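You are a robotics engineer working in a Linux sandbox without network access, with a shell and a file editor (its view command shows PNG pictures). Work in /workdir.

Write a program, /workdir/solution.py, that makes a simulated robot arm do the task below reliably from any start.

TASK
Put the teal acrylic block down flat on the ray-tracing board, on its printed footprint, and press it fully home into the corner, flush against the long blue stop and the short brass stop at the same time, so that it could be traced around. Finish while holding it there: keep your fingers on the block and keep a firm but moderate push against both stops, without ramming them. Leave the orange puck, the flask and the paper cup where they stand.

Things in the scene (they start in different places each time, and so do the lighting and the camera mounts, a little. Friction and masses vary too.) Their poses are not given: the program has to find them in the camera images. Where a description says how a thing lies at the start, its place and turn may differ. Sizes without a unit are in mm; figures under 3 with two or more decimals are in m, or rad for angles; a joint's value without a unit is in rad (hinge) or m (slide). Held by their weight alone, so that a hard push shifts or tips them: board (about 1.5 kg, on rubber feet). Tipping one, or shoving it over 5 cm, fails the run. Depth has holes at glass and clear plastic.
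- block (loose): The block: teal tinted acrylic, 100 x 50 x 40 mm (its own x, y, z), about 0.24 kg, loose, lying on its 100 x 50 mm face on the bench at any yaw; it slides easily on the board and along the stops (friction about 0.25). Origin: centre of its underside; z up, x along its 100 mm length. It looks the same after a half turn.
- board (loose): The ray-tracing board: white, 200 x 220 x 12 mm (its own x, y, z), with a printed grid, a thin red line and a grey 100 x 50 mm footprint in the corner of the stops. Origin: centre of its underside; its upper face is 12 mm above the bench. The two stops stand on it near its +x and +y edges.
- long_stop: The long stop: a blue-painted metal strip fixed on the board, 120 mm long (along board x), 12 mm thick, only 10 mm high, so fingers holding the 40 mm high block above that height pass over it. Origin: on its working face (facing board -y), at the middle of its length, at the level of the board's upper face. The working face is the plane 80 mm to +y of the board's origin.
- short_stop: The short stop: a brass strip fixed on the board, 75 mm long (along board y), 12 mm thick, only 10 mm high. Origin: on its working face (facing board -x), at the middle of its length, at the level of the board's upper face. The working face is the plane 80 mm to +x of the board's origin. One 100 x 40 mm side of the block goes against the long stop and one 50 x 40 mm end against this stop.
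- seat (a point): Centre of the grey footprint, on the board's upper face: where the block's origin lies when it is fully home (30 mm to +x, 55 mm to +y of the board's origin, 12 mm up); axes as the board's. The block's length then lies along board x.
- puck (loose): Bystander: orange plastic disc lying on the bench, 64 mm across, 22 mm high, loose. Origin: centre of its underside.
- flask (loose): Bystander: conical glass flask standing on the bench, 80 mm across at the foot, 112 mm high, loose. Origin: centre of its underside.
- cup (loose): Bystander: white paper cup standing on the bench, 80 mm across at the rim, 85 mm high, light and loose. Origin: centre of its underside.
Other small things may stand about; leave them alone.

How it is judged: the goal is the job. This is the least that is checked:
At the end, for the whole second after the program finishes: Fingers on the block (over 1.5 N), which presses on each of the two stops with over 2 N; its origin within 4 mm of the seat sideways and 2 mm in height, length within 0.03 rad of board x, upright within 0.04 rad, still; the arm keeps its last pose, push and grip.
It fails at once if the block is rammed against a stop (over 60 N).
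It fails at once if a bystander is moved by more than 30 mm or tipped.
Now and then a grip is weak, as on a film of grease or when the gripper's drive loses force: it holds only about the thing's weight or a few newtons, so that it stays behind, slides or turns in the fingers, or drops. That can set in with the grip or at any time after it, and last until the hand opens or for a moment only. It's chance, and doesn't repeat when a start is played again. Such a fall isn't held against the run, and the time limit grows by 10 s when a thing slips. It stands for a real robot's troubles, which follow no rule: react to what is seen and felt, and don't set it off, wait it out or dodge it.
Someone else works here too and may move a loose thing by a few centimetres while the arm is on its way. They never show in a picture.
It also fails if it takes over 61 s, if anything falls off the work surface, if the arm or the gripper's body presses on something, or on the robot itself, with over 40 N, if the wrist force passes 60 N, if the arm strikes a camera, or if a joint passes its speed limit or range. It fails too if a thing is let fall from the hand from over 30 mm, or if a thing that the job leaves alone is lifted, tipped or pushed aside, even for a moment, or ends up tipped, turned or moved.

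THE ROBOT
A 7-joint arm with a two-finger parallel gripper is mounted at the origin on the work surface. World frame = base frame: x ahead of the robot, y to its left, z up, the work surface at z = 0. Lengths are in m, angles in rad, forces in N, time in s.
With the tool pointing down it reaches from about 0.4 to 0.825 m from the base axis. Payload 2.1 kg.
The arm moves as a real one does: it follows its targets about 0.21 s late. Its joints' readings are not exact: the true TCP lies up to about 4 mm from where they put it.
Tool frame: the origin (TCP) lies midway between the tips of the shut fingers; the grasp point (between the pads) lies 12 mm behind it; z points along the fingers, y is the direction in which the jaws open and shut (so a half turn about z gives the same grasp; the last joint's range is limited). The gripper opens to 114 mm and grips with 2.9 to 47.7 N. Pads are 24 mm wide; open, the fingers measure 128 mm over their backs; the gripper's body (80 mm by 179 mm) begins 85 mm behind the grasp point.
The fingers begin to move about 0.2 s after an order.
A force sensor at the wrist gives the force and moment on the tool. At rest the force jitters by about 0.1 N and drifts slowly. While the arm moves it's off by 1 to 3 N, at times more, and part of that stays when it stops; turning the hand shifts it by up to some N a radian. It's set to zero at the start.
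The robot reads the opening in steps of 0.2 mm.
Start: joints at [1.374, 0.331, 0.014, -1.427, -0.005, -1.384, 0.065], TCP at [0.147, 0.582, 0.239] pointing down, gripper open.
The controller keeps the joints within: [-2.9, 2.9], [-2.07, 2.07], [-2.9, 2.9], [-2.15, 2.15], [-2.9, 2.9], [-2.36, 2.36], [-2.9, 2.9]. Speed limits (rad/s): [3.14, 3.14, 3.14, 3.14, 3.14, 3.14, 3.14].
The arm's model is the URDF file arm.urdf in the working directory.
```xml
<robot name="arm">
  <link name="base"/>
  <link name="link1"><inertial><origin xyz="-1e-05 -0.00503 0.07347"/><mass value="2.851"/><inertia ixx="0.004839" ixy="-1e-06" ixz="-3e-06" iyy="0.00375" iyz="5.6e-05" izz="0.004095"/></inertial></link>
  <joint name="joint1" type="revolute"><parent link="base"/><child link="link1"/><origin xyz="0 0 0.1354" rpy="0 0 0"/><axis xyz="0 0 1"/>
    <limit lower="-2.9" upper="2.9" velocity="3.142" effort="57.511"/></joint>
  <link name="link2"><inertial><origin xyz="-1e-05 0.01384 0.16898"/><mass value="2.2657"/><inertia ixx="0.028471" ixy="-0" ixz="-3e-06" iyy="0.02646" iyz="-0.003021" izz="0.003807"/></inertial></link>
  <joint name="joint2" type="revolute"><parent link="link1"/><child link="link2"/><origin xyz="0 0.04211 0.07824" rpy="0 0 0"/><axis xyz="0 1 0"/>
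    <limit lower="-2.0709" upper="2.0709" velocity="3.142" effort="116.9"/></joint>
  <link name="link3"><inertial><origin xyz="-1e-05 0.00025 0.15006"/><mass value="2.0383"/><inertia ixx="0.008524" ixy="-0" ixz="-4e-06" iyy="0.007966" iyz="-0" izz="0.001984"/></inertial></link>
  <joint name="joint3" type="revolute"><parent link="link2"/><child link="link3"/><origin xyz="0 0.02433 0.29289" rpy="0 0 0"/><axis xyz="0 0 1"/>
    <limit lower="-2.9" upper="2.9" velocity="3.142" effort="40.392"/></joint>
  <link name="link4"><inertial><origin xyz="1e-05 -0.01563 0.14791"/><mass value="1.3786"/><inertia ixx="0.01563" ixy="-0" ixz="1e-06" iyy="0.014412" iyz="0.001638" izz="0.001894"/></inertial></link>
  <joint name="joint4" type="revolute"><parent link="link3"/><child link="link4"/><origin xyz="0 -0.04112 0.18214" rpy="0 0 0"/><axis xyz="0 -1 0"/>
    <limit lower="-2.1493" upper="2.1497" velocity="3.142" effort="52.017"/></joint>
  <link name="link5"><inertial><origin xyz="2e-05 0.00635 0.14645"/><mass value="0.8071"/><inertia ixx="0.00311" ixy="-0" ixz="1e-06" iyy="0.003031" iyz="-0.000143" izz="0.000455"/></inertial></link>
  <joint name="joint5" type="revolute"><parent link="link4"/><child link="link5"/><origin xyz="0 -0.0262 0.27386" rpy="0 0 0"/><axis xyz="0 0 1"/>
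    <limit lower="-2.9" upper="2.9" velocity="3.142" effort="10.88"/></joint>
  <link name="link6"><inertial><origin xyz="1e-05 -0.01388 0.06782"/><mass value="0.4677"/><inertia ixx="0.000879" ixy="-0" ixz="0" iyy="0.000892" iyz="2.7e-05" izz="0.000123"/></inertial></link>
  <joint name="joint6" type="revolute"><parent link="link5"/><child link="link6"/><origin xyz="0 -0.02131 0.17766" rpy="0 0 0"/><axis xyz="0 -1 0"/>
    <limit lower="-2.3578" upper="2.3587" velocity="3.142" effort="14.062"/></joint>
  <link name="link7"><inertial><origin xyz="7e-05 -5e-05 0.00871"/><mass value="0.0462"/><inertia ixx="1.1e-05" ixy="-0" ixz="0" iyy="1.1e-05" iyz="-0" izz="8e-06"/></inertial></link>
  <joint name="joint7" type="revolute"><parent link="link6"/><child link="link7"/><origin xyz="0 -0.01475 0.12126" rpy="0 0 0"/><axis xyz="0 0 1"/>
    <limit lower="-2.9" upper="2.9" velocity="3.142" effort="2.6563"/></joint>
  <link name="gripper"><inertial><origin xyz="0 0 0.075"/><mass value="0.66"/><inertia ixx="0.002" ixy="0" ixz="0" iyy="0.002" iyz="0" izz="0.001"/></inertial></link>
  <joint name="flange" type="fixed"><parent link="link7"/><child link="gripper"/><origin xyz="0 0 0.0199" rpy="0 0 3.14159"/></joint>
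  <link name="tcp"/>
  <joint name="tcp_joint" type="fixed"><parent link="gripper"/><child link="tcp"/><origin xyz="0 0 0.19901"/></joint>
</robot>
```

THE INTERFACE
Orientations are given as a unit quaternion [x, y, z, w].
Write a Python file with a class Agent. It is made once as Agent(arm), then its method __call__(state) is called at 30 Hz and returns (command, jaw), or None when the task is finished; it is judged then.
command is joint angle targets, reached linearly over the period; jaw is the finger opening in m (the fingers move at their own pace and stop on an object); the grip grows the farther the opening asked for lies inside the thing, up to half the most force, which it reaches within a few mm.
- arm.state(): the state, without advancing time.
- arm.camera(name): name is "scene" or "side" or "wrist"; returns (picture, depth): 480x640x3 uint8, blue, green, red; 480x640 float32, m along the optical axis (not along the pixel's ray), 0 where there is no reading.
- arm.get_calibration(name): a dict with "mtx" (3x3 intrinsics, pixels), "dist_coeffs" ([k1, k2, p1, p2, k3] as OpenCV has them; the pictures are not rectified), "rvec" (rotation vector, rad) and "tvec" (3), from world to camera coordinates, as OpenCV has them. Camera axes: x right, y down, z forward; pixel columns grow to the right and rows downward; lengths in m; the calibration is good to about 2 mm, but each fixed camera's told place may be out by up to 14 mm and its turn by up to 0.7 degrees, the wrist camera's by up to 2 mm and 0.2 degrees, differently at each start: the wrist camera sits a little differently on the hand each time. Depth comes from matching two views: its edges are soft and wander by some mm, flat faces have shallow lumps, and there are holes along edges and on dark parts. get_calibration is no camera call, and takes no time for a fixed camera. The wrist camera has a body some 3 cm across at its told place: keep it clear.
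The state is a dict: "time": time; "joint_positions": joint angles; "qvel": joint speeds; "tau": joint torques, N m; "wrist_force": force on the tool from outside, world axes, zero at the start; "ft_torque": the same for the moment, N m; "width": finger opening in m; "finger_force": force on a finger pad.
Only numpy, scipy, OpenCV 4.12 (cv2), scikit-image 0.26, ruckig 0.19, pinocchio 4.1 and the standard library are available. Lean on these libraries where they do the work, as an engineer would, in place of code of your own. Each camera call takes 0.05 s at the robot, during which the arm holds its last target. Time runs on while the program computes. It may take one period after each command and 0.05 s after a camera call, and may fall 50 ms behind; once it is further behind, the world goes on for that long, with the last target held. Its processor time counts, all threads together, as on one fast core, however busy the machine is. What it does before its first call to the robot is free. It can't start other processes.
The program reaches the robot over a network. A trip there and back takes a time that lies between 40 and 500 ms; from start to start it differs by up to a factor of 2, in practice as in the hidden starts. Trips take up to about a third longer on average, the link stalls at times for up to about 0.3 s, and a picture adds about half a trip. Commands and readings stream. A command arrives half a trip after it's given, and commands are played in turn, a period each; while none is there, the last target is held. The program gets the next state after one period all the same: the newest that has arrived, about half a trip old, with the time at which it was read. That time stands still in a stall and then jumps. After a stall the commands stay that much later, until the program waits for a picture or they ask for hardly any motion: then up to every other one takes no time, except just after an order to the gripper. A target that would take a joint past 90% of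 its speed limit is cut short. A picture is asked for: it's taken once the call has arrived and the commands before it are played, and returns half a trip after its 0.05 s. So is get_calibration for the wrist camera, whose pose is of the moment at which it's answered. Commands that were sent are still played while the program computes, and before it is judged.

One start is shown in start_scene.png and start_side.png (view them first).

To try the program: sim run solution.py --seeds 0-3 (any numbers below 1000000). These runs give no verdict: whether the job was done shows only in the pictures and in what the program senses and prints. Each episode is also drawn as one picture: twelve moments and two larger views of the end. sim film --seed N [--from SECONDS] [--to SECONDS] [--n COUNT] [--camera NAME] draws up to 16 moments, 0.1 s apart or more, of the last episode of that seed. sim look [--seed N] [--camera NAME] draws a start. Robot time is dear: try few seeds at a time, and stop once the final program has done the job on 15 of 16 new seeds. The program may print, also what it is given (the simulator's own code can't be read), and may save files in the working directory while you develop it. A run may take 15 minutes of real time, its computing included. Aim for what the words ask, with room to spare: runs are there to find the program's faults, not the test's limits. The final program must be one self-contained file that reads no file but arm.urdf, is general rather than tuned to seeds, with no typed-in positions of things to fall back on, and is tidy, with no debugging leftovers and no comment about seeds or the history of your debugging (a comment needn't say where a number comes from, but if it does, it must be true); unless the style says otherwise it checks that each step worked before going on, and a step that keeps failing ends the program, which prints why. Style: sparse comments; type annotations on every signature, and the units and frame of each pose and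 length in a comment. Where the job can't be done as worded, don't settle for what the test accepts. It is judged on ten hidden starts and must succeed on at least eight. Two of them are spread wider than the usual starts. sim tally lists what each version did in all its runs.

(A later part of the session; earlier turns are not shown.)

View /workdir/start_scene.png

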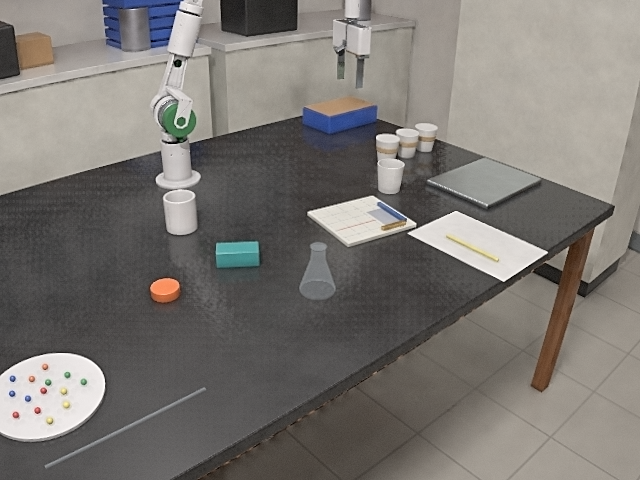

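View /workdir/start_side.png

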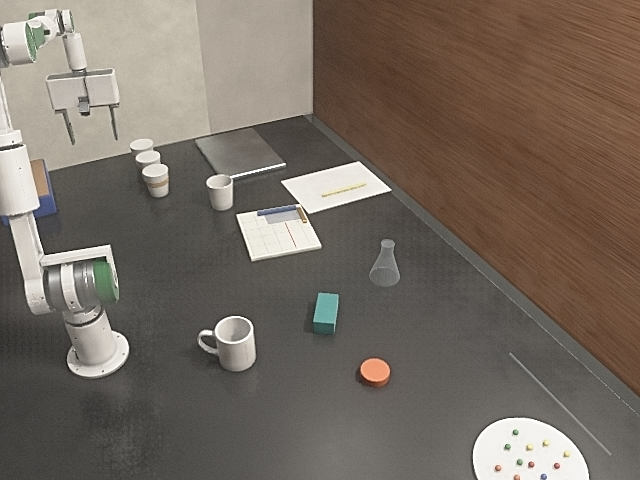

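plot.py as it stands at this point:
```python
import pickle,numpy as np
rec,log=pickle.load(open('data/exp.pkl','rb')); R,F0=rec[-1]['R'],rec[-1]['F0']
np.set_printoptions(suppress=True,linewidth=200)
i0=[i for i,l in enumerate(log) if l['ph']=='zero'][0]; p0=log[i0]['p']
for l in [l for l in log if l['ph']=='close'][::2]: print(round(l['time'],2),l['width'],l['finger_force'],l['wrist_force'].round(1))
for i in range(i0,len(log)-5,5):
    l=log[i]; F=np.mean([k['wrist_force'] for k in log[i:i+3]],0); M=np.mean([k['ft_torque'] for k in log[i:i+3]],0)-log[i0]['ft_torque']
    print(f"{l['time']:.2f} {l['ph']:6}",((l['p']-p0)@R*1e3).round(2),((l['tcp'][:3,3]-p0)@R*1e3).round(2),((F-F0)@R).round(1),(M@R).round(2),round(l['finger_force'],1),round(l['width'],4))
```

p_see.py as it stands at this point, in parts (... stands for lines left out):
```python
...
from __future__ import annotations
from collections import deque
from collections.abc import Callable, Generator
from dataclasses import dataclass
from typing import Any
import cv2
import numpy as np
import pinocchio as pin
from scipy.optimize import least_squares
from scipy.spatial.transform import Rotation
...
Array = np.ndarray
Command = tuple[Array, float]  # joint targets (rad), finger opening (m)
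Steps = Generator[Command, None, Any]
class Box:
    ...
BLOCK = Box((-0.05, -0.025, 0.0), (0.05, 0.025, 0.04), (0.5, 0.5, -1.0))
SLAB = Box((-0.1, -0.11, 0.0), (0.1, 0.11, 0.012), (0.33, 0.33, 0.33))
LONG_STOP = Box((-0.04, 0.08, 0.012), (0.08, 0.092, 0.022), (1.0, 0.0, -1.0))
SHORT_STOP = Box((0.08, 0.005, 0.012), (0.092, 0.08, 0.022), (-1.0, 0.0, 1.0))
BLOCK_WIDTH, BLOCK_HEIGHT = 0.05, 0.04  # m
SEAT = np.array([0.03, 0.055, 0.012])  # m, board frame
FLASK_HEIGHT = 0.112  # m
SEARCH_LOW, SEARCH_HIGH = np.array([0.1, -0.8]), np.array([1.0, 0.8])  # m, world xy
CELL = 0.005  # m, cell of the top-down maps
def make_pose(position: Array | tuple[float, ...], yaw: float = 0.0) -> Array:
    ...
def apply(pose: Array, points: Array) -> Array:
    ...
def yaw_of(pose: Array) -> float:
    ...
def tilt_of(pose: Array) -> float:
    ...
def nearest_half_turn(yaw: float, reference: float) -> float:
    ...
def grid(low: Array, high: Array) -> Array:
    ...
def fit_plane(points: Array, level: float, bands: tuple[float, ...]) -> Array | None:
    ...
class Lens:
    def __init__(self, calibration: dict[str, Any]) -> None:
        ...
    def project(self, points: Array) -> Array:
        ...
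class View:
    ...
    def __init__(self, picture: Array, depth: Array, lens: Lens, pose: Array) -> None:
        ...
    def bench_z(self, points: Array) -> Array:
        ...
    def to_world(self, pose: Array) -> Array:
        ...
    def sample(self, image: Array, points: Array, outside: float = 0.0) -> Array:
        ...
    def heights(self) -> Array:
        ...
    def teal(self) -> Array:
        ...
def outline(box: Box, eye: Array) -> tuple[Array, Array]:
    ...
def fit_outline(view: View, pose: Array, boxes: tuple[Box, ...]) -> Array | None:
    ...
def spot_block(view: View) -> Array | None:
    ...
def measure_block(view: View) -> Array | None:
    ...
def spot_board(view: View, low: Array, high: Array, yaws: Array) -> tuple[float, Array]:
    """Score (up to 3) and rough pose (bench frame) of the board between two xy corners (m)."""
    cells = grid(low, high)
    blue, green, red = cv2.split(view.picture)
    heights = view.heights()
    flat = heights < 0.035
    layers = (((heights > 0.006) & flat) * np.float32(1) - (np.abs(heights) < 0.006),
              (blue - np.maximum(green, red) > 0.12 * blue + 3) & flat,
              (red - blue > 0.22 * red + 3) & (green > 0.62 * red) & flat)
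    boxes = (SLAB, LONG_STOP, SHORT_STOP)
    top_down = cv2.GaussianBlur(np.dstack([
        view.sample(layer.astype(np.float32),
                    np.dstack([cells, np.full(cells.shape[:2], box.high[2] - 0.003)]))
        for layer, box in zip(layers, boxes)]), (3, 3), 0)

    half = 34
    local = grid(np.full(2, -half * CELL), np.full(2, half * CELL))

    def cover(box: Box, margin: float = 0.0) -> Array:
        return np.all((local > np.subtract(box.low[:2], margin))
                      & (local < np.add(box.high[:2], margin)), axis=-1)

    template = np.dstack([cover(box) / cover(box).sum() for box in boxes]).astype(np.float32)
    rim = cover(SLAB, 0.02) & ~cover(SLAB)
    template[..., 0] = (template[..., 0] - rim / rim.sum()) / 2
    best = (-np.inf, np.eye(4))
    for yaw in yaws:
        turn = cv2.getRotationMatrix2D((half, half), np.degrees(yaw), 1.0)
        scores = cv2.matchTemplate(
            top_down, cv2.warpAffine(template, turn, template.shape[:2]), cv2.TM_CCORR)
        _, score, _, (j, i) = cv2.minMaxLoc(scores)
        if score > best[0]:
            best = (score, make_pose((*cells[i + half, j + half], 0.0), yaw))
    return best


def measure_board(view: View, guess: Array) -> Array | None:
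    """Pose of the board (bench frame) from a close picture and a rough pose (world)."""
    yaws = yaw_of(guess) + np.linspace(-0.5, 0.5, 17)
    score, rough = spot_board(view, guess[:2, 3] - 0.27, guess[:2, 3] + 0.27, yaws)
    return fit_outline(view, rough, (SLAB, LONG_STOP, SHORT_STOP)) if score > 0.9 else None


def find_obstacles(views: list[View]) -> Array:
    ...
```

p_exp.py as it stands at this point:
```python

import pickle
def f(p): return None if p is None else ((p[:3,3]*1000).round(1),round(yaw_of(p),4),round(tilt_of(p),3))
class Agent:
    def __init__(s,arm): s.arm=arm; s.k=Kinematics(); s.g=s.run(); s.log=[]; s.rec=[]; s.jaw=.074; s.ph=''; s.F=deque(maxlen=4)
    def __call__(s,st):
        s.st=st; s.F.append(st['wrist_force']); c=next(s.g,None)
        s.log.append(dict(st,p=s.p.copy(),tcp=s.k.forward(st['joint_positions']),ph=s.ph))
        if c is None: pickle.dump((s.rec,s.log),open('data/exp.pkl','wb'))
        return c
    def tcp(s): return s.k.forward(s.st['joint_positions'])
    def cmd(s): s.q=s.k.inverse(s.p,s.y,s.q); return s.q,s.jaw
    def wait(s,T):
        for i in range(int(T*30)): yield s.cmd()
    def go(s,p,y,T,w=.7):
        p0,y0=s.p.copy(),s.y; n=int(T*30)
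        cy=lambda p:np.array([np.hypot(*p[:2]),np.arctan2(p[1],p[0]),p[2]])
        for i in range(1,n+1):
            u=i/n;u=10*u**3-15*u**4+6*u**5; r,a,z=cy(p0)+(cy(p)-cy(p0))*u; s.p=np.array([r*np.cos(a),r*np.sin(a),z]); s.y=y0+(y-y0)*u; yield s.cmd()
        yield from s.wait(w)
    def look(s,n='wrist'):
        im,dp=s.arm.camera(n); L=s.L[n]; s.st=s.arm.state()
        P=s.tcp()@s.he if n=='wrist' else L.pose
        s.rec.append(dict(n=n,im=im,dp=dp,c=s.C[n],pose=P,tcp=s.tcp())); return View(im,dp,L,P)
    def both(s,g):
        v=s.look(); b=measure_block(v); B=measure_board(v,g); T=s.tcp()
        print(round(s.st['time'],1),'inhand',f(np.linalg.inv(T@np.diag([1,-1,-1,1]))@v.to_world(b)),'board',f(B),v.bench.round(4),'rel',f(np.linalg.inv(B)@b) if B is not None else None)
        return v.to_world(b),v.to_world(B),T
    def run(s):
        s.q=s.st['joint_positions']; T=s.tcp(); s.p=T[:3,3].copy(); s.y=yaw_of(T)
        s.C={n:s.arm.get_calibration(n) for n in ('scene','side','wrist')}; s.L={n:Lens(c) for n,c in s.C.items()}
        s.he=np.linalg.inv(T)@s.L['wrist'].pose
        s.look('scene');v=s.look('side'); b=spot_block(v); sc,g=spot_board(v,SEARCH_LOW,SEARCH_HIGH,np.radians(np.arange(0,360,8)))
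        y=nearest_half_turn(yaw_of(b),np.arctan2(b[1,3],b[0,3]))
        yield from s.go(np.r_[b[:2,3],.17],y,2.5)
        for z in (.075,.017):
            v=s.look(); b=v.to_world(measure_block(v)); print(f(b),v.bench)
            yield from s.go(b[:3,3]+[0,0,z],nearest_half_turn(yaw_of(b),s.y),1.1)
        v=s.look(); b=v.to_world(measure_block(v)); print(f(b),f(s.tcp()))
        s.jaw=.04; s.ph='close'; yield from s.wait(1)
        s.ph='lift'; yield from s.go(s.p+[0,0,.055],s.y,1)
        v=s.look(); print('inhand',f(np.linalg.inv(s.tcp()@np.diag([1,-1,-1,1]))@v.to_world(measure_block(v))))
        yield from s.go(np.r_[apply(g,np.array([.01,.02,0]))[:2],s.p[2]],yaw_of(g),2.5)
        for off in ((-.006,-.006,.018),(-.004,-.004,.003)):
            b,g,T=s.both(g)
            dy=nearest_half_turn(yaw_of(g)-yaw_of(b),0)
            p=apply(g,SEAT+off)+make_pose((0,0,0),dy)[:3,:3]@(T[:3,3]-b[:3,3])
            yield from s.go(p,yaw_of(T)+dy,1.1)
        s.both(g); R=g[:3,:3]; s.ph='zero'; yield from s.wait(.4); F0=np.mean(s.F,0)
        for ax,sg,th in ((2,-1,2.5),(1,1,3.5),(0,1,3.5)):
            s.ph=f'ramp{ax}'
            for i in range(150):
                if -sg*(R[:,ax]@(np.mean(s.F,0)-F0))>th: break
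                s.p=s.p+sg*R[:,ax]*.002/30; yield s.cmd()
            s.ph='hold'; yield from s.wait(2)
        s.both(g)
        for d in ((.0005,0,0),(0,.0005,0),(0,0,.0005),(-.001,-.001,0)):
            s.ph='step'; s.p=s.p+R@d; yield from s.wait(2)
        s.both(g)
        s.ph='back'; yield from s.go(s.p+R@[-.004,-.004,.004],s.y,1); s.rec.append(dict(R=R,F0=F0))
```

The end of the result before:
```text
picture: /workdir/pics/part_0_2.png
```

```bash
cd /workdir; mkdir -p starts; cat > snap.py <<'E'
import pickle,os
class Agent:
    def __init__(s,arm): s.arm=arm
    def __call__(s,st):
        r=[dict(zip(('im','dp'),s.arm.camera(n)),c=s.arm.get_calibration(n),n=n) for n in ('scene','side')]
        print(s.arm.state()['time'])
        pickle.dump(r,open(f'starts/{int(r[0]["im"].sum())}.pkl','wb'))
E
sim run snap.py --seeds 2-15 | grep -v peaks | tr '\n' ' '; ls starts
cat > t3.py <<'E'
from p_see import *
import pickle,glob
tiles=[]
def f(p): return None if p is None else (p[:2,3].round(3),round(yaw_of(p),2))
for fn in sorted(glob.glob('starts/*')):
    row=[]
    for r in pickle.load(open(fn,'rb')):
        L=Lens(r['c']); v=View(r['im'],r['dp'],L,L.pose)
        s,g=spot_board(v,SEARCH_LOW,SEARCH_HIGH,np.radians(np.arange(0,360,8))); print(fn[-8:],r['n'],round(s,2),f(g),f(spot_block(v)))
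        c=np.mgrid[:240,:240].transpose(1,2,0)*.002+[.27,0]
        row.append(v.sample(v.picture,np.dstack([c,np.full((240,240),.015)])).astype('u1'))
    tiles.append(np.hstack(row))
while len(tiles)%4: tiles.append(tiles[0]*0)
cv2.imwrite('m.png',np.vstack([np.hstack(tiles[i:i+4]) for i in range(0,len(tiles),4)]))
E
python3 t3.py
```

View /workdir/m.png

```text
seed 2: ran (1.52 s)   printed:     0.2083 seed 3: ran (1.54 s)   printed:     0.2167 seed 4: ran (1.53 s)   printed:     0.2167 seed 5: ran (1.52 s)   printed:     0.2083 seed 6: ran (1.52 s)   printed:     0.2083 seed 7: ran (1.58 s)   printed:     0.2583 seed 8: ran (1.52 s)   printed:     0.2083 seed 9: ran (1.52 s)   printed:     0.2083 seed 10: ran (1.57 s)   printed:     0.2417 seed 11: ran (1.57 s)   printed:     0.25 seed 12: ran (1.52 s)   printed:     0.2083 seed 13: ran (1.52 s)   printed:     0.2083 seed 14: ran (1.52 s)   printed:     0.2083 seed 15: ran (1.57 s)   printed:     0.2417 14 run 101954843.pkl
106450056.pkl
107775859.pkl
111145917.pkl
111954961.pkl
112503112.pkl
113140159.pkl
113787774.pkl
113885214.pkl
114245517.pkl
117149293.pkl
117351488.pkl
117771915.pkl
125648836.pkl
4843.pkl scene 2.02 (array([0.445, 0.21 ]), -0.14) (array([ 0.541, -0.181]), 1.07)
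4843.pkl side 1.98 (array([0.44 , 0.225]), -0.14) (array([ 0.546, -0.174]), 1.09)
0056.pkl scene 1.85 (array([0.555, 0.24 ]), -0.28) (array([ 0.469, -0.301]), 1.59)
0056.pkl side 1.84 (array([0.535, 0.255]), -0.28) (array([ 0.457, -0.293]), 1.57)
5859.pkl scene 2.17 (array([0.48, 0.16]), -0.14) (array([ 0.445, -0.232]), 1.48)
5859.pkl side 1.78 (array([0.47 , 0.155]), -0.14) (array([ 0.44 , -0.237]), 1.33)
5917.pkl scene 2.29 (array([0.46, 0.3 ]), -0.28) (array([ 0.599, -0.178]), 1.42)
5917.pkl side 2.09 (array([0.435, 0.31 ]), -0.28) (array([ 0.576, -0.16 ]), 1.55)
4961.pkl scene 2.26 (array([0.535, 0.13 ]), -0.28) (array([ 0.546, -0.295]), 2.08)
4961.pkl side 1.97 (array([0.53 , 0.135]), -0.28) (array([ 0.545, -0.29 ]), 1.89)
3112.pkl scene 2.01 (array([0.465, 0.17 ]), 0.0) (array([ 0.59 , -0.197]), 1.65)
3112.pkl side 2.13 (array([0.465, 0.19 ]), -0.14) (array([ 0.588, -0.19 ]), 1.76)
0159.pkl scene 2.01 (array([0.465, 0.165]), 0.14) (array([ 0.577, -0.066]), 0.76)
0159.pkl side 2.05 (array([0.465, 0.18 ]), 0.28) (array([ 0.575, -0.054]), 0.79)
7774.pkl scene 2.3 (array([0.59 , 0.105]), -0.42) (array([ 0.48 , -0.158]), 0.69)
7774.pkl side 1.93 (array([0.6  , 0.125]), -0.42) (array([ 0.49 , -0.142]), 0.63)
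5214.pkl scene 2.18 (array([0.565, 0.225]), 0.14) (array([ 0.49 , -0.139]), 2.06)
5214.pkl side 2.16 (array([0.555, 0.195]), 0.28) (array([ 0.472, -0.156]), 2.04)
5517.pkl scene 2.14 (array([0.5, 0.3]), -0.42) (array([ 0.596, -0.149]), 0.12)
5517.pkl side 2.05 (array([0.495, 0.3  ]), -0.42) (array([ 0.587, -0.152]), 0.07)
9293.pkl scene 2.22 (array([0.425, 0.11 ]), -0.28) (array([ 0.581, -0.277]), 3.06)
9293.pkl side 0.93 (array([0.515, 0.005]), -1.4) (array([ 0.595, -0.278]), 3.07)
1488.pkl scene 2.36 (array([0.485, 0.085]), 0.28) (array([ 0.419, -0.187]), 2.71)
1488.pkl side 2.24 (array([0.485, 0.09 ]), 0.28) (array([ 0.411, -0.184]), 2.74)
1915.pkl scene 2.29 (array([0.55 , 0.235]), -0.28) (array([ 0.534, -0.186]), 1.94)
1915.pkl side 1.89 (array([0.545, 0.23 ]), -0.14) (array([ 0.532, -0.186]), 2.04)
8836.pkl scene 2.39 (array([0.39 , 0.245]), 0.0) (array([ 0.554, -0.319]), 0.76)
8836.pkl side 2.13 (array([0.4  , 0.245]), 0.0) (array([ 0.568, -0.324]), 0.66)
```

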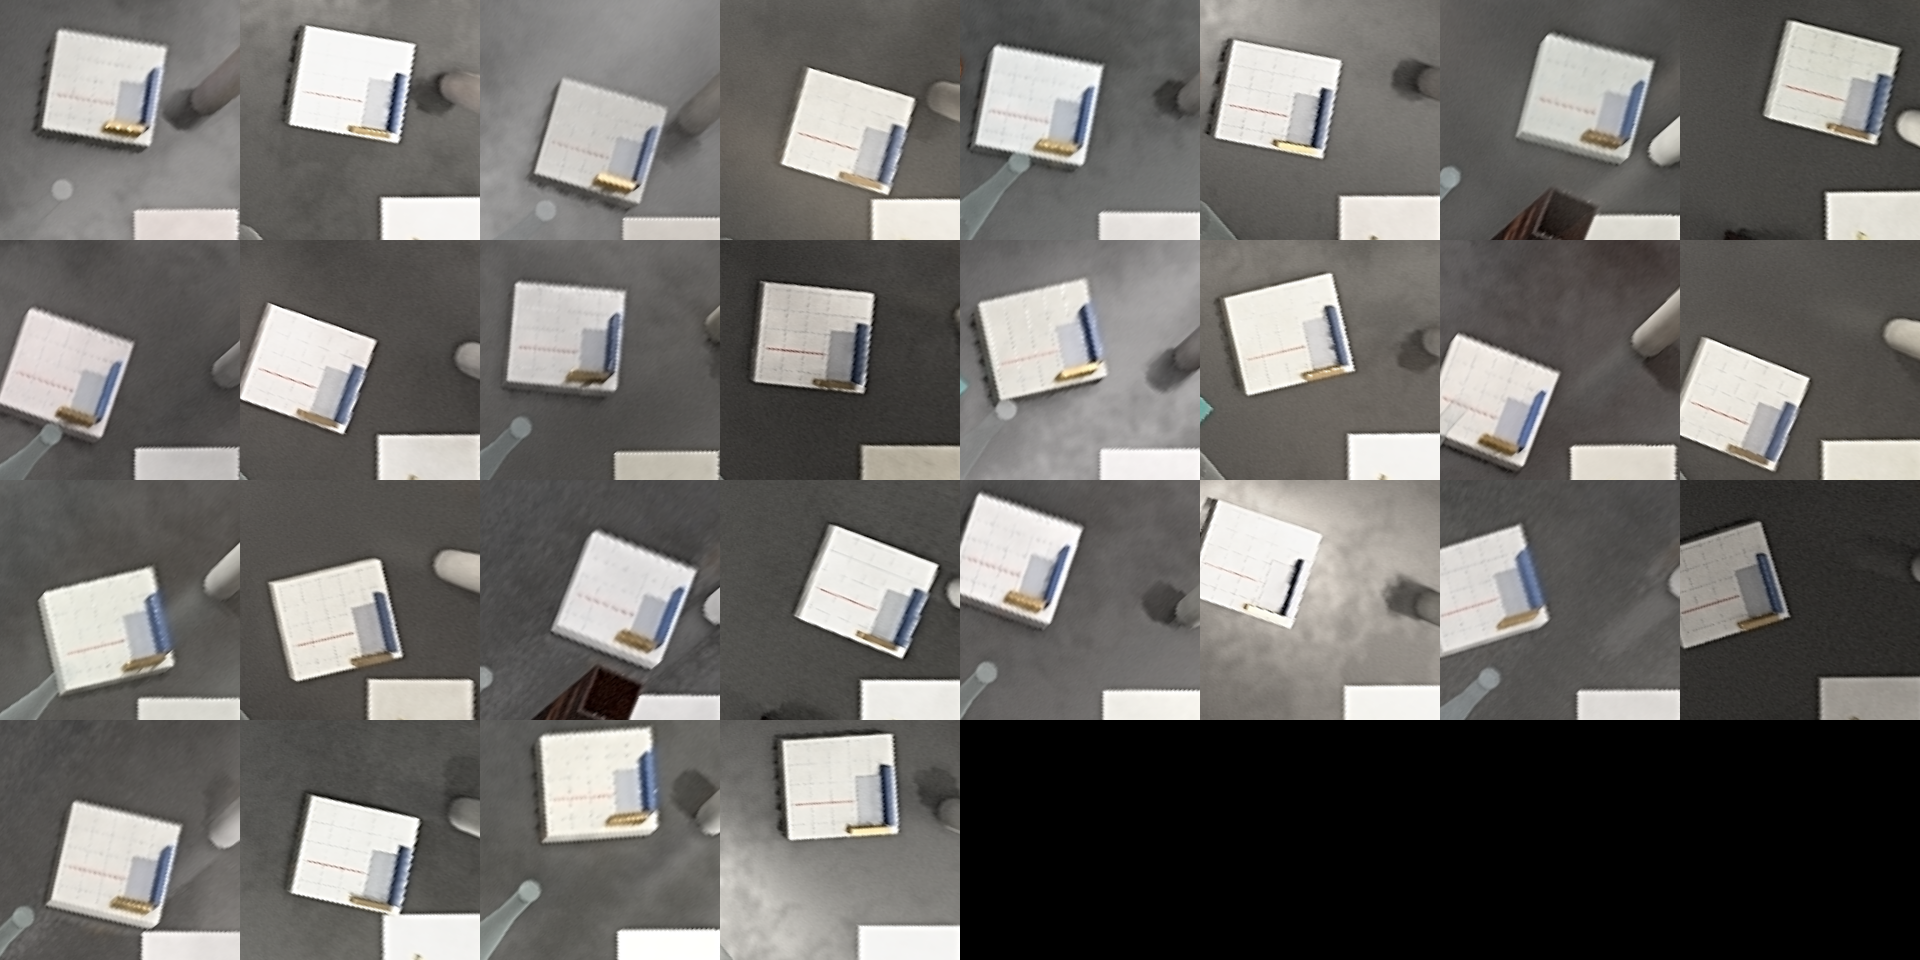

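```bash
cd /workdir; sed -i 's|template\[..., 0\] = (template\[..., 0\] - rim / rim.sum()) / 2|template[..., 0] -= rim / rim.sum()|; s/Score (up to 3)/Score (up to 4)/; s/if score > 0.9 else/if score > 1.2 else/' p_see.py
sed -i "s/s.look('scene');v=s.look('side'); b=spot_block(v); sc,g=spot_board(v,SEARCH_LOW,SEARCH_HIGH,np.radians(np.arange(0,360,8)))/v0=s.look('scene');v=s.look('side'); b=spot_block(v); sc,g=max((spot_board(w,SEARCH_LOW,SEARCH_HIGH,np.radians(np.arange(0,360,8))) for w in (v0,v)),key=lambda a:a[0])/" p_exp.py
cat p_see.py p_move.py p_exp.py > exp.py; sim run exp.py --seeds 2;python3 plot.py
```

```text
seed 2: ran (44.25 s, 1.02 s of it while the program computed)
  peaks (forces smoothed over 0.04 s; joint_speed as a share of its limit): {'wrist_N': 14.52, 'joint_speed': 0.42}; upsets: ['block was moved 19 mm at 3.1 s']
  printed:
    (array([ 597.5, -298.8,   -4. ]), 3.092, 0.003) [-0.00663329 -0.00415984 -0.00131689]
    (array([ 598.2, -298. ,   -3.9]), 3.0923, 0.001) [-0.0068197  -0.00385678 -0.00094784]
    (array([ 598.7, -297.7,   -3.7]), 3.0935, 0.0) (array([ 598.2, -298. ,   13.1]), -0.0492, 0.0)
    inhand (array([  0.6,  -0.7, -16.8]), -3.1358, 0.0)
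    14.2 inhand (array([  0.6,  -0.8, -16.6]), -3.1327, 0.005) board (array([423.8,  97.2,   0. ]), -0.3285, 0.0) [-0.0044 -0.0076 -0.0003] rel (array([ 6.7, 32. , 54.7]), -3.0839, 0.005)
    16.2 inhand (array([  7.6,  -0.2, -16.6]), -3.1212, 0.004) board (array([423.6,  97.5,   0. ]), -0.3288, 0.0) [-0.0046 -0.0076 -0.    ] rel (array([31.4, 49.5, 30.3]), -3.1295, 0.004)
    18.2 inhand (array([  1. ,  -0.8, -16.6]), -3.1299, 0.007) board (array([423.8,  97.5,   0. ]), -0.3285, 0.0) [-0.0044 -0.0075 -0.0001] rel (array([19.1, 50.5, 15.5]), 3.1328, 0.007)
    32.9 inhand (array([  6.9,   0. , -16.5]), -3.1289, 0.004) board (array([423.7,  97.6,   0. ]), -0.3287, 0.0) [-0.0045 -0.0076  0.0001] rel (array([29.1, 54.7, 12.4]), 3.1371, 0.001)
    41.1 inhand (array([  6.3,   0.1, -16.5]), -3.1348, 0.003) board (array([423.6,  97.6,   0. ]), -0.3287, 0.0) [-0.0044 -0.0076 -0.    ] rel (array([29.1, 54.9, 12.4]), 3.1335, 0.003)
seed 2 drawn, picture: /workdir/pics/film_17_2.png
1 run
7.92 0.074094 0.0 [-1.2 -0.6  0. ]
8.1 0.074094 0.0 [-1.  -0.6  0.2]
8.17 0.074094 0.0 [-1.  -0.6 -0. ]
8.23 0.074094 0.0 [-1.1 -0.5  0.1]
8.3 0.072929 0.0 [-1.1 -0.4  0.1]
8.37 0.066638 0.0 [-1.1 -0.4  0. ]
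8.43 0.058249999999999996 0.0 [-1.1 -0.5  0.1]
8.5 0.049862 23.259724974632263 [-0.7 -0.6 -0.2]
8.57 0.049862 23.839201033115387 [-1.2 -1.  -0.3]
8.63 0.049862 23.838475942611694 [-1.  -0.6 -0.1]
8.7 0.049862 23.838524222373962 [-1.1 -0.8 -0.2]
8.77 0.049862 23.83902221918106 [-1.2 -0.8 -0.3]
8.83 0.049862 23.83855551481247 [-1.1 -0.9 -0.1]
8.9 0.049862 23.838712871074677 [-1.  -0.7 -0.3]
8.97 0.049862 23.838559091091156 [-1.  -0.7 -0.3]
18.04 zero   [0. 0. 0.] [-0.07  0.04  0.01] [-0.1 -0.1  0.1] [ 0.    0.   -0.01] 23.8 0.0499
18.40 zero   [0. 0. 0.] [-0.04  0.07  0.  ] [-0.  -0.   0.2] [ 0.01 -0.   -0.  ] 23.8 0.0499
18.57 zero   [0. 0. 0.] [-0.04  0.07 -0.  ] [0. 0. 0.] [-0.    0.01 -0.  ] 23.8 0.0499
18.73 ramp2  [ 0.    0.   -0.27] [-0.04  0.08 -0.  ] [ 0.1 -0.   0.1] [-0.   -0.   -0.01] 23.8 0.0499
18.90 ramp2  [ 0.   0.  -0.6] [ 0.05  0.15 -0.04] [-0.   0.1  0.1] [-0.01  0.01 -0.  ] 23.8 0.0499
18.97 ramp2  [ 0.    0.   -0.93] [ 0.04  0.14 -0.16] [-0.1  0.3  0.1] [-0.01  0.01 -0.01] 23.8 0.0499
19.23 ramp2  [ 0.    0.   -1.27] [-0.07  0.05 -0.64] [-0.1  0.   0.1] [-0.01  0.   -0.02] 23.8 0.0499
19.40 ramp2  [ 0.   0.  -1.6] [-0.05  0.07 -0.94] [-0.1  0.1  0. ] [-0.   -0.01 -0.01] 23.8 0.0499
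19.57 ramp2  [ 0.    0.   -1.93] [-0.04  0.07 -1.33] [-0.2  0.  -0. ] [-0.01 -0.   -0.01] 23.8 0.0499
19.73 ramp2  [ 0.    0.   -2.27] [-0.04  0.07 -1.67] [-0.2 -0.   0.1] [-0.    0.01 -0.01] 23.8 0.0499
19.90 ramp2  [ 0.   0.  -2.6] [-0.01  0.02 -2.  ] [-0.2  0.  -0.2] [-0.01 -0.   -0.01] 23.8 0.0499
20.07 ramp2  [ 0.    0.   -2.93] [ 0.04 -0.06 -2.33] [-0.1  0.1 -0.1] [-0.   -0.   -0.02] 23.8 0.0499
20.23 ramp2  [ 0.    0.   -3.27] [ 0.04 -0.06 -2.66] [-0.3  0.1 -0.1] [-0.   -0.   -0.01] 23.8 0.0499
20.40 ramp2  [ 0.   0.  -3.6] [ 0.1  -0.04 -2.83] [-0.6 -0.1  1.4] [-0.07  0.01 -0.02] 23.8 0.0499
20.57 ramp2  [ 0.    0.   -3.93] [ 0.27  0.05 -2.91] [-1.  -0.3  3.1] [-0.14  0.04 -0.04] 23.8 0.0499
20.73 hold   [ 0.  0. -4.] [ 0.42  0.14 -2.99] [-1.5 -0.5  5.7] [-0.23  0.09 -0.06] 23.8 0.0499
20.90 hold   [ 0.  0. -4.] [ 0.44  0.16 -3.05] [-2.  -0.7  8.3] [-0.3   0.18 -0.06] 23.9 0.0499
21.07 hold   [ 0.  0. -4.] [ 0.44  0.16 -3.06] [-2.1 -0.6  8.4] [-0.3   0.19 -0.06] 23.9 0.0499
21.23 hold   [ 0.  0. -4.] [ 0.44  0.16 -3.06] [-2.2 -0.6  8.4] [-0.3   0.19 -0.05] 23.9 0.0499
21.40 hold   [ 0.  0. -4.] [ 0.44  0.16 -3.06] [-2.2 -0.6  8.4] [-0.3   0.19 -0.05] 23.9 0.0499
21.57 hold   [ 0.  0. -4.] [ 0.45  0.16 -3.06] [-2.2 -0.6  8.5] [-0.31  0.2  -0.05] 23.9 0.0499
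21.73 hold   [ 0.  0. -4.] [ 0.45  0.16 -3.06] [-2.1 -0.6  8.4] [-0.31  0.2  -0.06] 23.9 0.0499
21.90 hold   [ 0.  0. -4.] [ 0.44  0.17 -3.06] [-2.2 -0.7  8.5] [-0.31  0.2  -0.06] 23.9 0.0499
22.07 hold   [ 0.  0. -4.] [ 0.45  0.16 -3.06] [-2.1 -0.7  8.5] [-0.31  0.2  -0.06] 23.9 0.0499
22.23 hold   [ 0.  0. -4.] [ 0.44  0.16 -3.06] [-2.1 -0.6  8.5] [-0.31  0.2  -0.06] 23.9 0.0499
22.40 hold   [ 0.  0. -4.] [ 0.45  0.16 -3.06] [-2.1 -0.7  8.4] [-0.31  0.19 -0.05] 23.9 0.0499
22.57 hold   [ 0.  0. -4.] [ 0.45  0.16 -3.06] [-2.2 -0.6  8.4] [-0.3   0.21 -0.06] 23.9 0.0499
22.73 ramp1  [-0.    0.27 -4.  ] [ 0.45  0.16 -3.06] [-2.1 -0.7  8.5] [-0.31  0.2  -0.05] 23.9 0.0499
22.90 ramp1  [-0.   0.6 -4. ] [ 0.44  0.17 -3.06] [-1.9 -1.   8.6] [-0.37  0.15 -0.08] 23.9 0.0499
23.07 ramp1  [-0.    0.93 -4.  ] [ 0.43  0.17 -3.09] [-1.9 -1.   9.8] [-0.43  0.14 -0.06] 23.9 0.0499
23.23 ramp1  [-0.    1.27 -4.  ] [ 0.43  0.18 -3.1 ] [-1.8 -1.  10.6] [-0.45  0.14 -0.07] 23.9 0.0499
23.40 ramp1  [-0.   1.6 -4. ] [ 0.43  0.19 -3.12] [-2.  -1.1 11.4] [-0.46  0.17 -0.09] 23.9 0.0499
23.57 ramp1  [-0.    1.93 -4.  ] [ 0.43  0.19 -3.14] [-2.  -1.3 12.3] [-0.47  0.2  -0.12] 23.9 0.0499
23.73 ramp1  [-0.    2.27 -4.  ] [ 0.43  0.21 -3.16] [-2.1 -1.2 13.2] [-0.48  0.23 -0.13] 23.9 0.0499
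23.90 ramp1  [-0.   2.6 -4. ] [ 0.44  0.21 -3.18] [-2.3 -1.5 13.9] [-0.47  0.25 -0.13] 23.9 0.0499
24.07 ramp1  [-0.    2.93 -4.  ] [ 0.44  0.22 -3.18] [-2.5 -1.7 14.2] [-0.48  0.3  -0.11] 23.8 0.0499
24.23 ramp1  [-0.    3.27 -4.  ] [ 0.43  0.22 -3.19] [-2.8 -1.9 14.6] [-0.46  0.34 -0.08] 23.8 0.0499
24.40 ramp1  [-0.   3.6 -4. ] [ 0.44  0.22 -3.19] [-3.1 -2.4 14.9] [-0.45  0.38 -0.04] 23.8 0.0499
24.57 ramp1  [-0.    3.93 -4.  ] [ 0.44  0.22 -3.19] [-3.4 -2.6 15.4] [-0.45  0.42 -0.01] 23.8 0.0499
24.73 ramp1  [-0.    4.27 -4.  ] [ 0.44  0.22 -3.2 ] [-3.6 -2.9 15.5] [-0.45  0.43 -0.01] 23.8 0.0499
24.90 ramp1  [-0.   4.6 -4. ] [ 0.72  0.47 -3.19] [-3.2 -2.6 15.2] [-0.44  0.4  -0.01] 23.8 0.0499
25.07 ramp1  [-0.    4.93 -4.  ] [ 0.72  0.47 -3.19] [-3.4 -2.9 15.6] [-0.44  0.44 -0.01] 23.8 0.0499
25.23 ramp1  [-0.    5.27 -4.  ] [ 0.97  0.7  -3.18] [-2.9 -2.5 14.7] [-0.4   0.38 -0.01] 23.8 0.0499
25.40 ramp1  [-0.   5.6 -4. ] [ 0.97  0.71 -3.19] [-3.5 -2.8 15.2] [-0.44  0.42 -0.01] 23.8 0.0499
25.57 ramp1  [-0.    5.93 -4.  ] [ 0.99  0.73 -3.2 ] [-3.1 -2.7 14.8] [-0.41  0.36 -0.01] 23.8 0.0499
25.73 ramp1  [-0.    6.27 -4.  ] [ 1.22  0.95 -3.19] [-3.3 -2.9 14.9] [-0.42  0.41 -0.  ] 23.8 0.0499
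25.90 ramp1  [-0.   6.6 -4. ] [ 1.22  0.94 -3.19] [-3.3 -2.9 14.8] [-0.42  0.39 -0.01] 23.8 0.0499
26.07 ramp1  [-0.    6.93 -4.  ] [ 1.47  1.18 -3.19] [-3.1 -2.7 14.8] [-0.4   0.4  -0.01] 23.8 0.0499
26.23 ramp1  [-0.    7.27 -4.  ] [ 1.47  1.18 -3.19] [-3.3 -2.9 15. ] [-0.43  0.41 -0.  ] 23.8 0.0499
26.40 ramp1  [-0.   7.6 -4. ] [ 1.72  1.42 -3.19] [-3.1 -2.8 14.6] [-0.4   0.38 -0.  ] 23.8 0.0499
26.57 ramp1  [-0.    7.93 -4.  ] [ 1.72  1.41 -3.19] [-3.3 -3.1 14.8] [-0.42  0.41 -0.02] 23.8 0.0499
26.73 ramp1  [-0.    8.27 -4.  ] [ 1.95  1.65 -3.18] [-2.8 -2.9 14.1] [-0.36  0.32 -0.  ] 23.8 0.0499
26.90 ramp1  [-0.   8.6 -4. ] [ 1.98  1.7  -3.18] [-3.2 -3.5 14.8] [-0.42  0.42 -0.01] 23.8 0.0499
27.07 hold   [-0.    8.73 -4.  ] [ 2.09  1.82 -3.18] [-2.9 -2.9 13.9] [-0.34  0.33 -0.01] 23.8 0.0499
27.23 hold   [-0.    8.73 -4.  ] [ 2.26  2.   -3.17] [-3.1 -3.3 14.5] [-0.39  0.39 -0.02] 23.8 0.0499
27.40 hold   [-0.    8.73 -4.  ] [ 2.27  2.   -3.17] [-3.2 -3.4 14.6] [-0.4   0.42 -0.01] 23.8 0.0499
27.57 hold   [-0.    8.73 -4.  ] [ 2.27  2.   -3.17] [-3.2 -3.5 14.5] [-0.39  0.41 -0.02] 23.8 0.0499
27.73 hold   [-0.    8.73 -4.  ] [ 2.27  2.   -3.17] [-3.3 -3.4 14.5] [-0.4   0.41 -0.01] 23.8 0.0499
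27.90 hold   [-0.    8.73 -4.  ] [ 2.27  2.   -3.17] [-3.3 -3.4 14.6] [-0.4   0.42 -0.02] 23.8 0.0499
28.07 hold   [-0.    8.73 -4.  ] [ 2.27  2.01 -3.17] [-3.3 -3.4 14.6] [-0.4   0.41 -0.01] 23.8 0.0499
28.23 hold   [-0.    8.73 -4.  ] [ 2.27  2.   -3.17] [-3.3 -3.3 14.6] [-0.4   0.42 -0.02] 23.8 0.0499
28.36 hold   [-0.    8.73 -4.  ] [ 2.27  2.   -3.17] [-3.3 -3.4 14.5] [-0.4   0.42 -0.02] 23.8 0.0499
28.57 hold   [-0.    8.73 -4.  ] [ 2.27  2.01 -3.17] [-3.2 -3.4 14.6] [-0.39  0.42 -0.01] 23.8 0.0499
28.73 hold   [-0.    8.73 -4.  ] [ 2.27  2.   -3.17] [-3.1 -3.4 14.6] [-0.41  0.42 -0.01] 23.8 0.0499
28.90 hold   [-0.    8.73 -4.  ] [ 2.27  2.01 -3.17] [-3.2 -3.4 14.6] [-0.4   0.42 -0.01] 23.8 0.0499
29.07 ramp0  [ 0.2   8.73 -4.  ] [ 2.27  2.01 -3.16] [-3.2 -3.3 14.6] [-0.4   0.43 -0.01] 23.8 0.0499
29.23 ramp0  [ 0.53  8.73 -4.  ] [ 2.27  2.01 -3.17] [-3.2 -3.4 14.6] [-0.4   0.42 -0.01] 23.8 0.0499
29.40 ramp0  [ 0.87  8.73 -4.  ] [ 2.57  2.31 -3.17] [-2.8 -3.  14. ] [-0.34  0.36 -0.  ] 23.8 0.0499
29.57 ramp0  [ 1.2   8.73 -4.  ] [ 2.58  2.32 -3.17] [-3.5 -3.5 14.8] [-0.39  0.43 -0.01] 23.8 0.0499
29.73 ramp0  [ 1.53  8.73 -4.  ] [ 2.87  2.62 -3.17] [-3.2 -3.2 14.5] [-0.39  0.41 -0.01] 23.8 0.0499
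29.90 ramp0  [ 1.87  8.73 -4.  ] [ 2.92  2.67 -3.17] [-3.1 -3.3 14. ] [-0.35  0.37 -0.  ] 23.8 0.0499
30.07 ramp0  [ 2.2   8.73 -4.  ] [ 3.18  2.94 -3.18] [-3.2 -3.4 14.7] [-0.41  0.43 -0.02] 23.8 0.0499
30.23 ramp0  [ 2.53  8.73 -4.  ] [ 3.48  3.24 -3.18] [-3.1 -2.9 14.2] [-0.36  0.38 -0.01] 23.8 0.0499
30.40 ramp0  [ 2.87  8.73 -4.  ] [ 3.48  3.25 -3.18] [-3.1 -3.2 14.3] [-0.37  0.39 -0.01] 23.8 0.0499
30.57 ramp0  [ 3.2   8.73 -4.  ] [ 3.78  3.56 -3.19] [-3.4 -3.2 14.2] [-0.37  0.4   0.  ] 23.8 0.0499
30.73 ramp0  [ 3.53  8.73 -4.  ] [ 3.9   3.68 -3.19] [-3.5 -3.1 14.6] [-0.39  0.43  0.03] 23.8 0.0499
30.90 hold   [ 3.6   8.73 -4.  ] [ 3.89  3.67 -3.2 ] [-4.  -3.5 15.1] [-0.43  0.47  0.04] 23.8 0.0499
31.07 hold   [ 3.6   8.73 -4.  ] [ 3.89  3.67 -3.2 ] [-4.2 -3.4 15.3] [-0.46  0.5   0.05] 23.8 0.0499
31.23 hold   [ 3.6   8.73 -4.  ] [ 3.89  3.67 -3.2 ] [-4.1 -3.5 15.4] [-0.45  0.49  0.04] 23.8 0.0499
31.40 hold   [ 3.6   8.73 -4.  ] [ 3.89  3.68 -3.2 ] [-4.2 -3.4 15.3] [-0.46  0.5   0.05] 23.8 0.0499
31.57 hold   [ 3.6   8.73 -4.  ] [ 3.89  3.67 -3.2 ] [-4.2 -3.4 15.3] [-0.46  0.5   0.05] 23.8 0.0499
31.73 hold   [ 3.6   8.73 -4.  ] [ 3.89  3.67 -3.2 ] [-4.2 -3.4 15.4] [-0.46  0.49  0.05] 23.8 0.0499
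31.90 hold   [ 3.6   8.73 -4.  ] [ 3.89  3.67 -3.2 ] [-4.3 -3.4 15.3] [-0.46  0.5   0.04] 23.8 0.0499
32.07 hold   [ 3.6   8.73 -4.  ] [ 3.89  3.68 -3.2 ] [-4.2 -3.4 15.3] [-0.46  0.5   0.05] 23.8 0.0499
32.23 hold   [ 3.6   8.73 -4.  ] [ 3.89  3.67 -3.2 ] [-4.2 -3.5 15.3] [-0.46  0.5   0.05] 23.8 0.0499
32.40 hold   [ 3.6   8.73 -4.  ] [ 3.89  3.67 -3.2 ] [-4.3 -3.4 15.3] [-0.45  0.5   0.05] 23.8 0.0499
32.57 hold   [ 3.6   8.73 -4.  ] [ 3.89  3.67 -3.2 ] [-4.2 -3.4 15.4] [-0.46  0.5   0.05] 23.8 0.0499
32.73 hold   [ 3.6   8.73 -4.  ] [ 3.89  3.68 -3.21] [-4.3 -3.4 15.4] [-0.45  0.49  0.04] 23.8 0.0499
33.11 step   [ 4.1   8.73 -4.  ] [ 3.89  3.68 -3.2 ] [-4.3 -3.5 15.5] [-0.46  0.49  0.05] 23.8 0.0499
33.27 step   [ 4.1   8.73 -4.  ] [ 4.04  3.73 -3.2 ] [-4.5 -3.7 15.7] [-0.48  0.53  0.07] 23.8 0.0499
33.44 step   [ 4.1   8.73 -4.  ] [ 4.03  3.74 -3.21] [-4.6 -3.7 15.9] [-0.49  0.54  0.06] 23.8 0.0499
33.61 step   [ 4.1   8.73 -4.  ] [ 4.03  3.73 -3.2 ] [-4.7 -3.7 15.9] [-0.49  0.55  0.07] 23.8 0.0499
33.77 step   [ 4.1   8.73 -4.  ] [ 4.04  3.73 -3.21] [-4.7 -3.7 16. ] [-0.5   0.54  0.07] 23.8 0.0499
33.94 step   [ 4.1   8.73 -4.  ] [ 4.04  3.73 -3.2 ] [-4.6 -3.8 15.9] [-0.49  0.54  0.06] 23.8 0.0499
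34.11 step   [ 4.1   8.73 -4.  ] [ 4.04  3.73 -3.2 ] [-4.6 -3.7 15.9] [-0.49  0.54  0.07] 23.8 0.0499
34.27 step   [ 4.1   8.73 -4.  ] [ 4.04  3.73 -3.2 ] [-4.7 -3.7 15.9] [-0.49  0.55  0.08] 23.8 0.0499
34.44 step   [ 4.1   8.73 -4.  ] [ 4.03  3.73 -3.2 ] [-4.6 -3.6 15.9] [-0.48  0.55  0.07] 23.8 0.0499
34.61 step   [ 4.1   8.73 -4.  ] [ 4.04  3.73 -3.2 ] [-4.7 -3.8 15.9] [-0.49  0.54  0.07] 23.8 0.0499
34.77 step   [ 4.1   8.73 -4.  ] [ 4.04  3.73 -3.2 ] [-4.6 -3.8 15.9] [-0.49  0.55  0.07] 23.8 0.0499
34.94 step   [ 4.1   8.73 -4.  ] [ 4.04  3.73 -3.21] [-4.7 -3.7 15.8] [-0.49  0.54  0.07] 23.8 0.0499
35.11 step   [ 4.1   9.23 -4.  ] [ 4.04  3.73 -3.2 ] [-4.7 -3.7 15.8] [-0.49  0.55  0.07] 23.8 0.0499
35.27 step   [ 4.1   9.23 -4.  ] [ 4.26  3.79 -3.2 ] [-4.2 -3.7 15.6] [-0.47  0.54  0.11] 23.8 0.0499
35.44 step   [ 4.1   9.23 -4.  ] [ 4.37  3.82 -3.19] [-4.4 -3.7 15.7] [-0.47  0.57  0.11] 23.8 0.0499
35.61 step   [ 4.1   9.23 -4.  ] [ 4.37  3.83 -3.19] [-4.3 -3.7 15.8] [-0.47  0.57  0.1 ] 23.8 0.0499
35.77 step   [ 4.1   9.23 -4.  ] [ 4.37  3.83 -3.19] [-4.3 -3.7 15.8] [-0.47  0.57  0.11] 23.8 0.0499
35.94 step   [ 4.1   9.23 -4.  ] [ 4.37  3.83 -3.19] [-4.3 -3.6 15.7] [-0.47  0.57  0.12] 23.8 0.0499
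36.11 step   [ 4.1   9.23 -4.  ] [ 4.37  3.83 -3.19] [-4.4 -3.6 15.7] [-0.47  0.57  0.11] 23.8 0.0499
36.27 step   [ 4.1   9.23 -4.  ] [ 4.38  3.83 -3.19] [-4.3 -3.7 15.7] [-0.48  0.57  0.11] 23.8 0.0499
36.44 step   [ 4.1   9.23 -4.  ] [ 4.38  3.83 -3.19] [-4.3 -3.7 15.8] [-0.47  0.58  0.11] 23.8 0.0499
36.61 step   [ 4.1   9.23 -4.  ] [ 4.37  3.83 -3.19] [-4.3 -3.7 15.7] [-0.48  0.58  0.11] 23.8 0.0499
36.77 step   [ 4.1   9.23 -4.  ] [ 4.37  3.83 -3.19] [-4.4 -3.6 15.7] [-0.48  0.57  0.11] 23.8 0.0499
36.94 step   [ 4.1   9.23 -4.  ] [ 4.37  3.83 -3.19] [-4.3 -3.7 15.8] [-0.48  0.58  0.11] 23.8 0.0499
37.11 step   [ 4.1   9.23 -3.5 ] [ 4.38  3.82 -3.19] [-4.3 -3.7 15.7] [-0.47  0.57  0.1 ] 23.8 0.0499
37.27 step   [ 4.1   9.23 -3.5 ] [ 4.37  3.83 -3.18] [-3.9 -3.3 14.7] [-0.44  0.5   0.11] 23.8 0.0499
37.44 step   [ 4.1   9.23 -3.5 ] [ 4.37  3.83 -3.17] [-3.9 -3.4 14.4] [-0.43  0.48  0.09] 23.8 0.0499
37.61 step   [ 4.1   9.23 -3.5 ] [ 4.37  3.83 -3.17] [-3.7 -3.3 14.3] [-0.43  0.46  0.1 ] 23.8 0.0499
37.77 step   [ 4.1   9.23 -3.5 ] [ 4.37  3.83 -3.17] [-3.8 -3.4 14.3] [-0.43  0.47  0.1 ] 23.8 0.0499
37.94 step   [ 4.1   9.23 -3.5 ] [ 4.38  3.83 -3.17] [-3.8 -3.3 14.4] [-0.43  0.47  0.09] 23.8 0.0499
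38.11 step   [ 4.1   9.23 -3.5 ] [ 4.38  3.83 -3.17] [-3.7 -3.4 14.3] [-0.43  0.47  0.1 ] 23.8 0.0499
38.27 step   [ 4.1   9.23 -3.5 ] [ 4.38  3.83 -3.17] [-3.7 -3.3 14.4] [-0.44  0.46  0.09] 23.8 0.0499
38.44 step   [ 4.1   9.23 -3.5 ] [ 4.37  3.83 -3.17] [-3.7 -3.4 14.3] [-0.43  0.46  0.1 ] 23.8 0.0499
38.61 step   [ 4.1   9.23 -3.5 ] [ 4.37  3.83 -3.17] [-3.8 -3.3 14.4] [-0.43  0.47  0.1 ] 23.8 0.0499
38.77 step   [ 4.1   9.23 -3.5 ] [ 4.37  3.83 -3.17] [-3.8 -3.3 14.4] [-0.44  0.46  0.1 ] 23.8 0.0499
38.94 step   [ 4.1   9.23 -3.5 ] [ 4.38  3.83 -3.17] [-3.7 -3.3 14.4] [-0.44  0.46  0.1 ] 23.8 0.0499
39.11 step   [ 3.1   8.23 -3.5 ] [ 4.38  3.84 -3.17] [-3.8 -3.4 14.4] [-0.44  0.47  0.1 ] 23.8 0.0499
39.27 step   [ 3.1   8.23 -3.5 ] [ 4.37  3.83 -3.17] [-3.8 -3.3 14.4] [-0.43  0.47  0.09] 23.8 0.0499
39.44 step   [ 3.1   8.23 -3.5 ] [ 4.37  3.83 -3.17] [-3.7 -3.4 14.3] [-0.44  0.47  0.08] 23.8 0.0499
39.61 step   [ 3.1   8.23 -3.5 ] [ 4.37  3.83 -3.17] [-3.8 -3.3 14.3] [-0.44  0.46  0.1 ] 23.8 0.0499
39.77 step   [ 3.1   8.23 -3.5 ] [ 4.38  3.83 -3.17] [-3.8 -3.4 14.3] [-0.43  0.46  0.09] 23.8 0.0499
39.94 step   [ 3.1   8.23 -3.5 ] [ 4.37  3.83 -3.17] [-3.9 -3.3 14.3] [-0.43  0.47  0.1 ] 23.8 0.0499
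40.11 step   [ 3.1   8.23 -3.5 ] [ 4.38  3.83 -3.17] [-3.8 -3.4 14.3] [-0.44  0.47  0.09] 23.8 0.0499
40.27 step   [ 3.1   8.23 -3.5 ] [ 4.38  3.83 -3.17] [-3.8 -3.4 14.3] [-0.43  0.47  0.11] 23.8 0.0499
40.38 step   [ 3.1   8.23 -3.5 ] [ 4.37  3.83 -3.17] [-3.8 -3.4 14.3] [-0.43  0.47  0.09] 23.8 0.0499
40.61 step   [ 3.1   8.23 -3.5 ] [ 4.37  3.83 -3.17] [-3.8 -3.4 14.3] [-0.44  0.47  0.09] 23.8 0.0499
40.77 step   [ 3.1   8.23 -3.5 ] [ 4.37  3.83 -3.17] [-3.8 -3.4 14.3] [-0.43  0.45  0.09] 23.8 0.0499
40.94 step   [ 3.1   8.23 -3.5 ] [ 4.37  3.83 -3.16] [-3.8 -3.5 14.3] [-0.44  0.46  0.1 ] 23.8 0.0499
41.31 back   [ 3.02  8.16 -3.42] [ 4.37  3.83 -3.17] [-3.8 -3.4 14.3] [-0.44  0.46  0.09] 23.8 0.0499
41.48 back   [ 2.45  7.58 -2.85] [ 4.37  3.83 -3.17] [-3.8 -3.3 14.3] [-0.43  0.46  0.09] 23.8 0.0499
41.64 back   [ 1.35  6.48 -1.75] [ 4.38  3.83 -3.15] [-3.2 -3.1 12.1] [-0.41  0.36  0.08] 23.8 0.0499
41.81 back   [ 0.15  5.28 -0.55] [ 4.41  3.83 -3.09] [-0.2 -1.6  5.9] [-0.15 -0.1  -0.01] 23.8 0.0499
41.98 back   [-0.67  4.46  0.27] [ 3.54  3.81 -3.05] [ 0.4 -0.9  1. ] [-0.19 -0.17  0.02] 23.8 0.0499
42.14 back   [-0.9   4.23  0.5 ] [-1.94  3.52 -2.37] [-0.  -1.6 -0.4] [-0.34 -0.04  0.07] 23.8 0.0499
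42.31 back   [-0.9   4.23  0.5 ] [-1.96  3.54 -0.9 ] [-0.3 -1.9  0.1] [-0.42  0.02  0.08] 23.8 0.0499
42.48 back   [-0.9   4.23  0.5 ] [-1.59  3.56 -0.1 ] [-0.2 -1.9 -0.1] [-0.43  0.04  0.08] 23.8 0.0499
42.64 back   [-0.9   4.23  0.5 ] [-1.44  3.56  0.15] [-0.1 -2.   0. ] [-0.43  0.04  0.09] 23.8 0.0499
```

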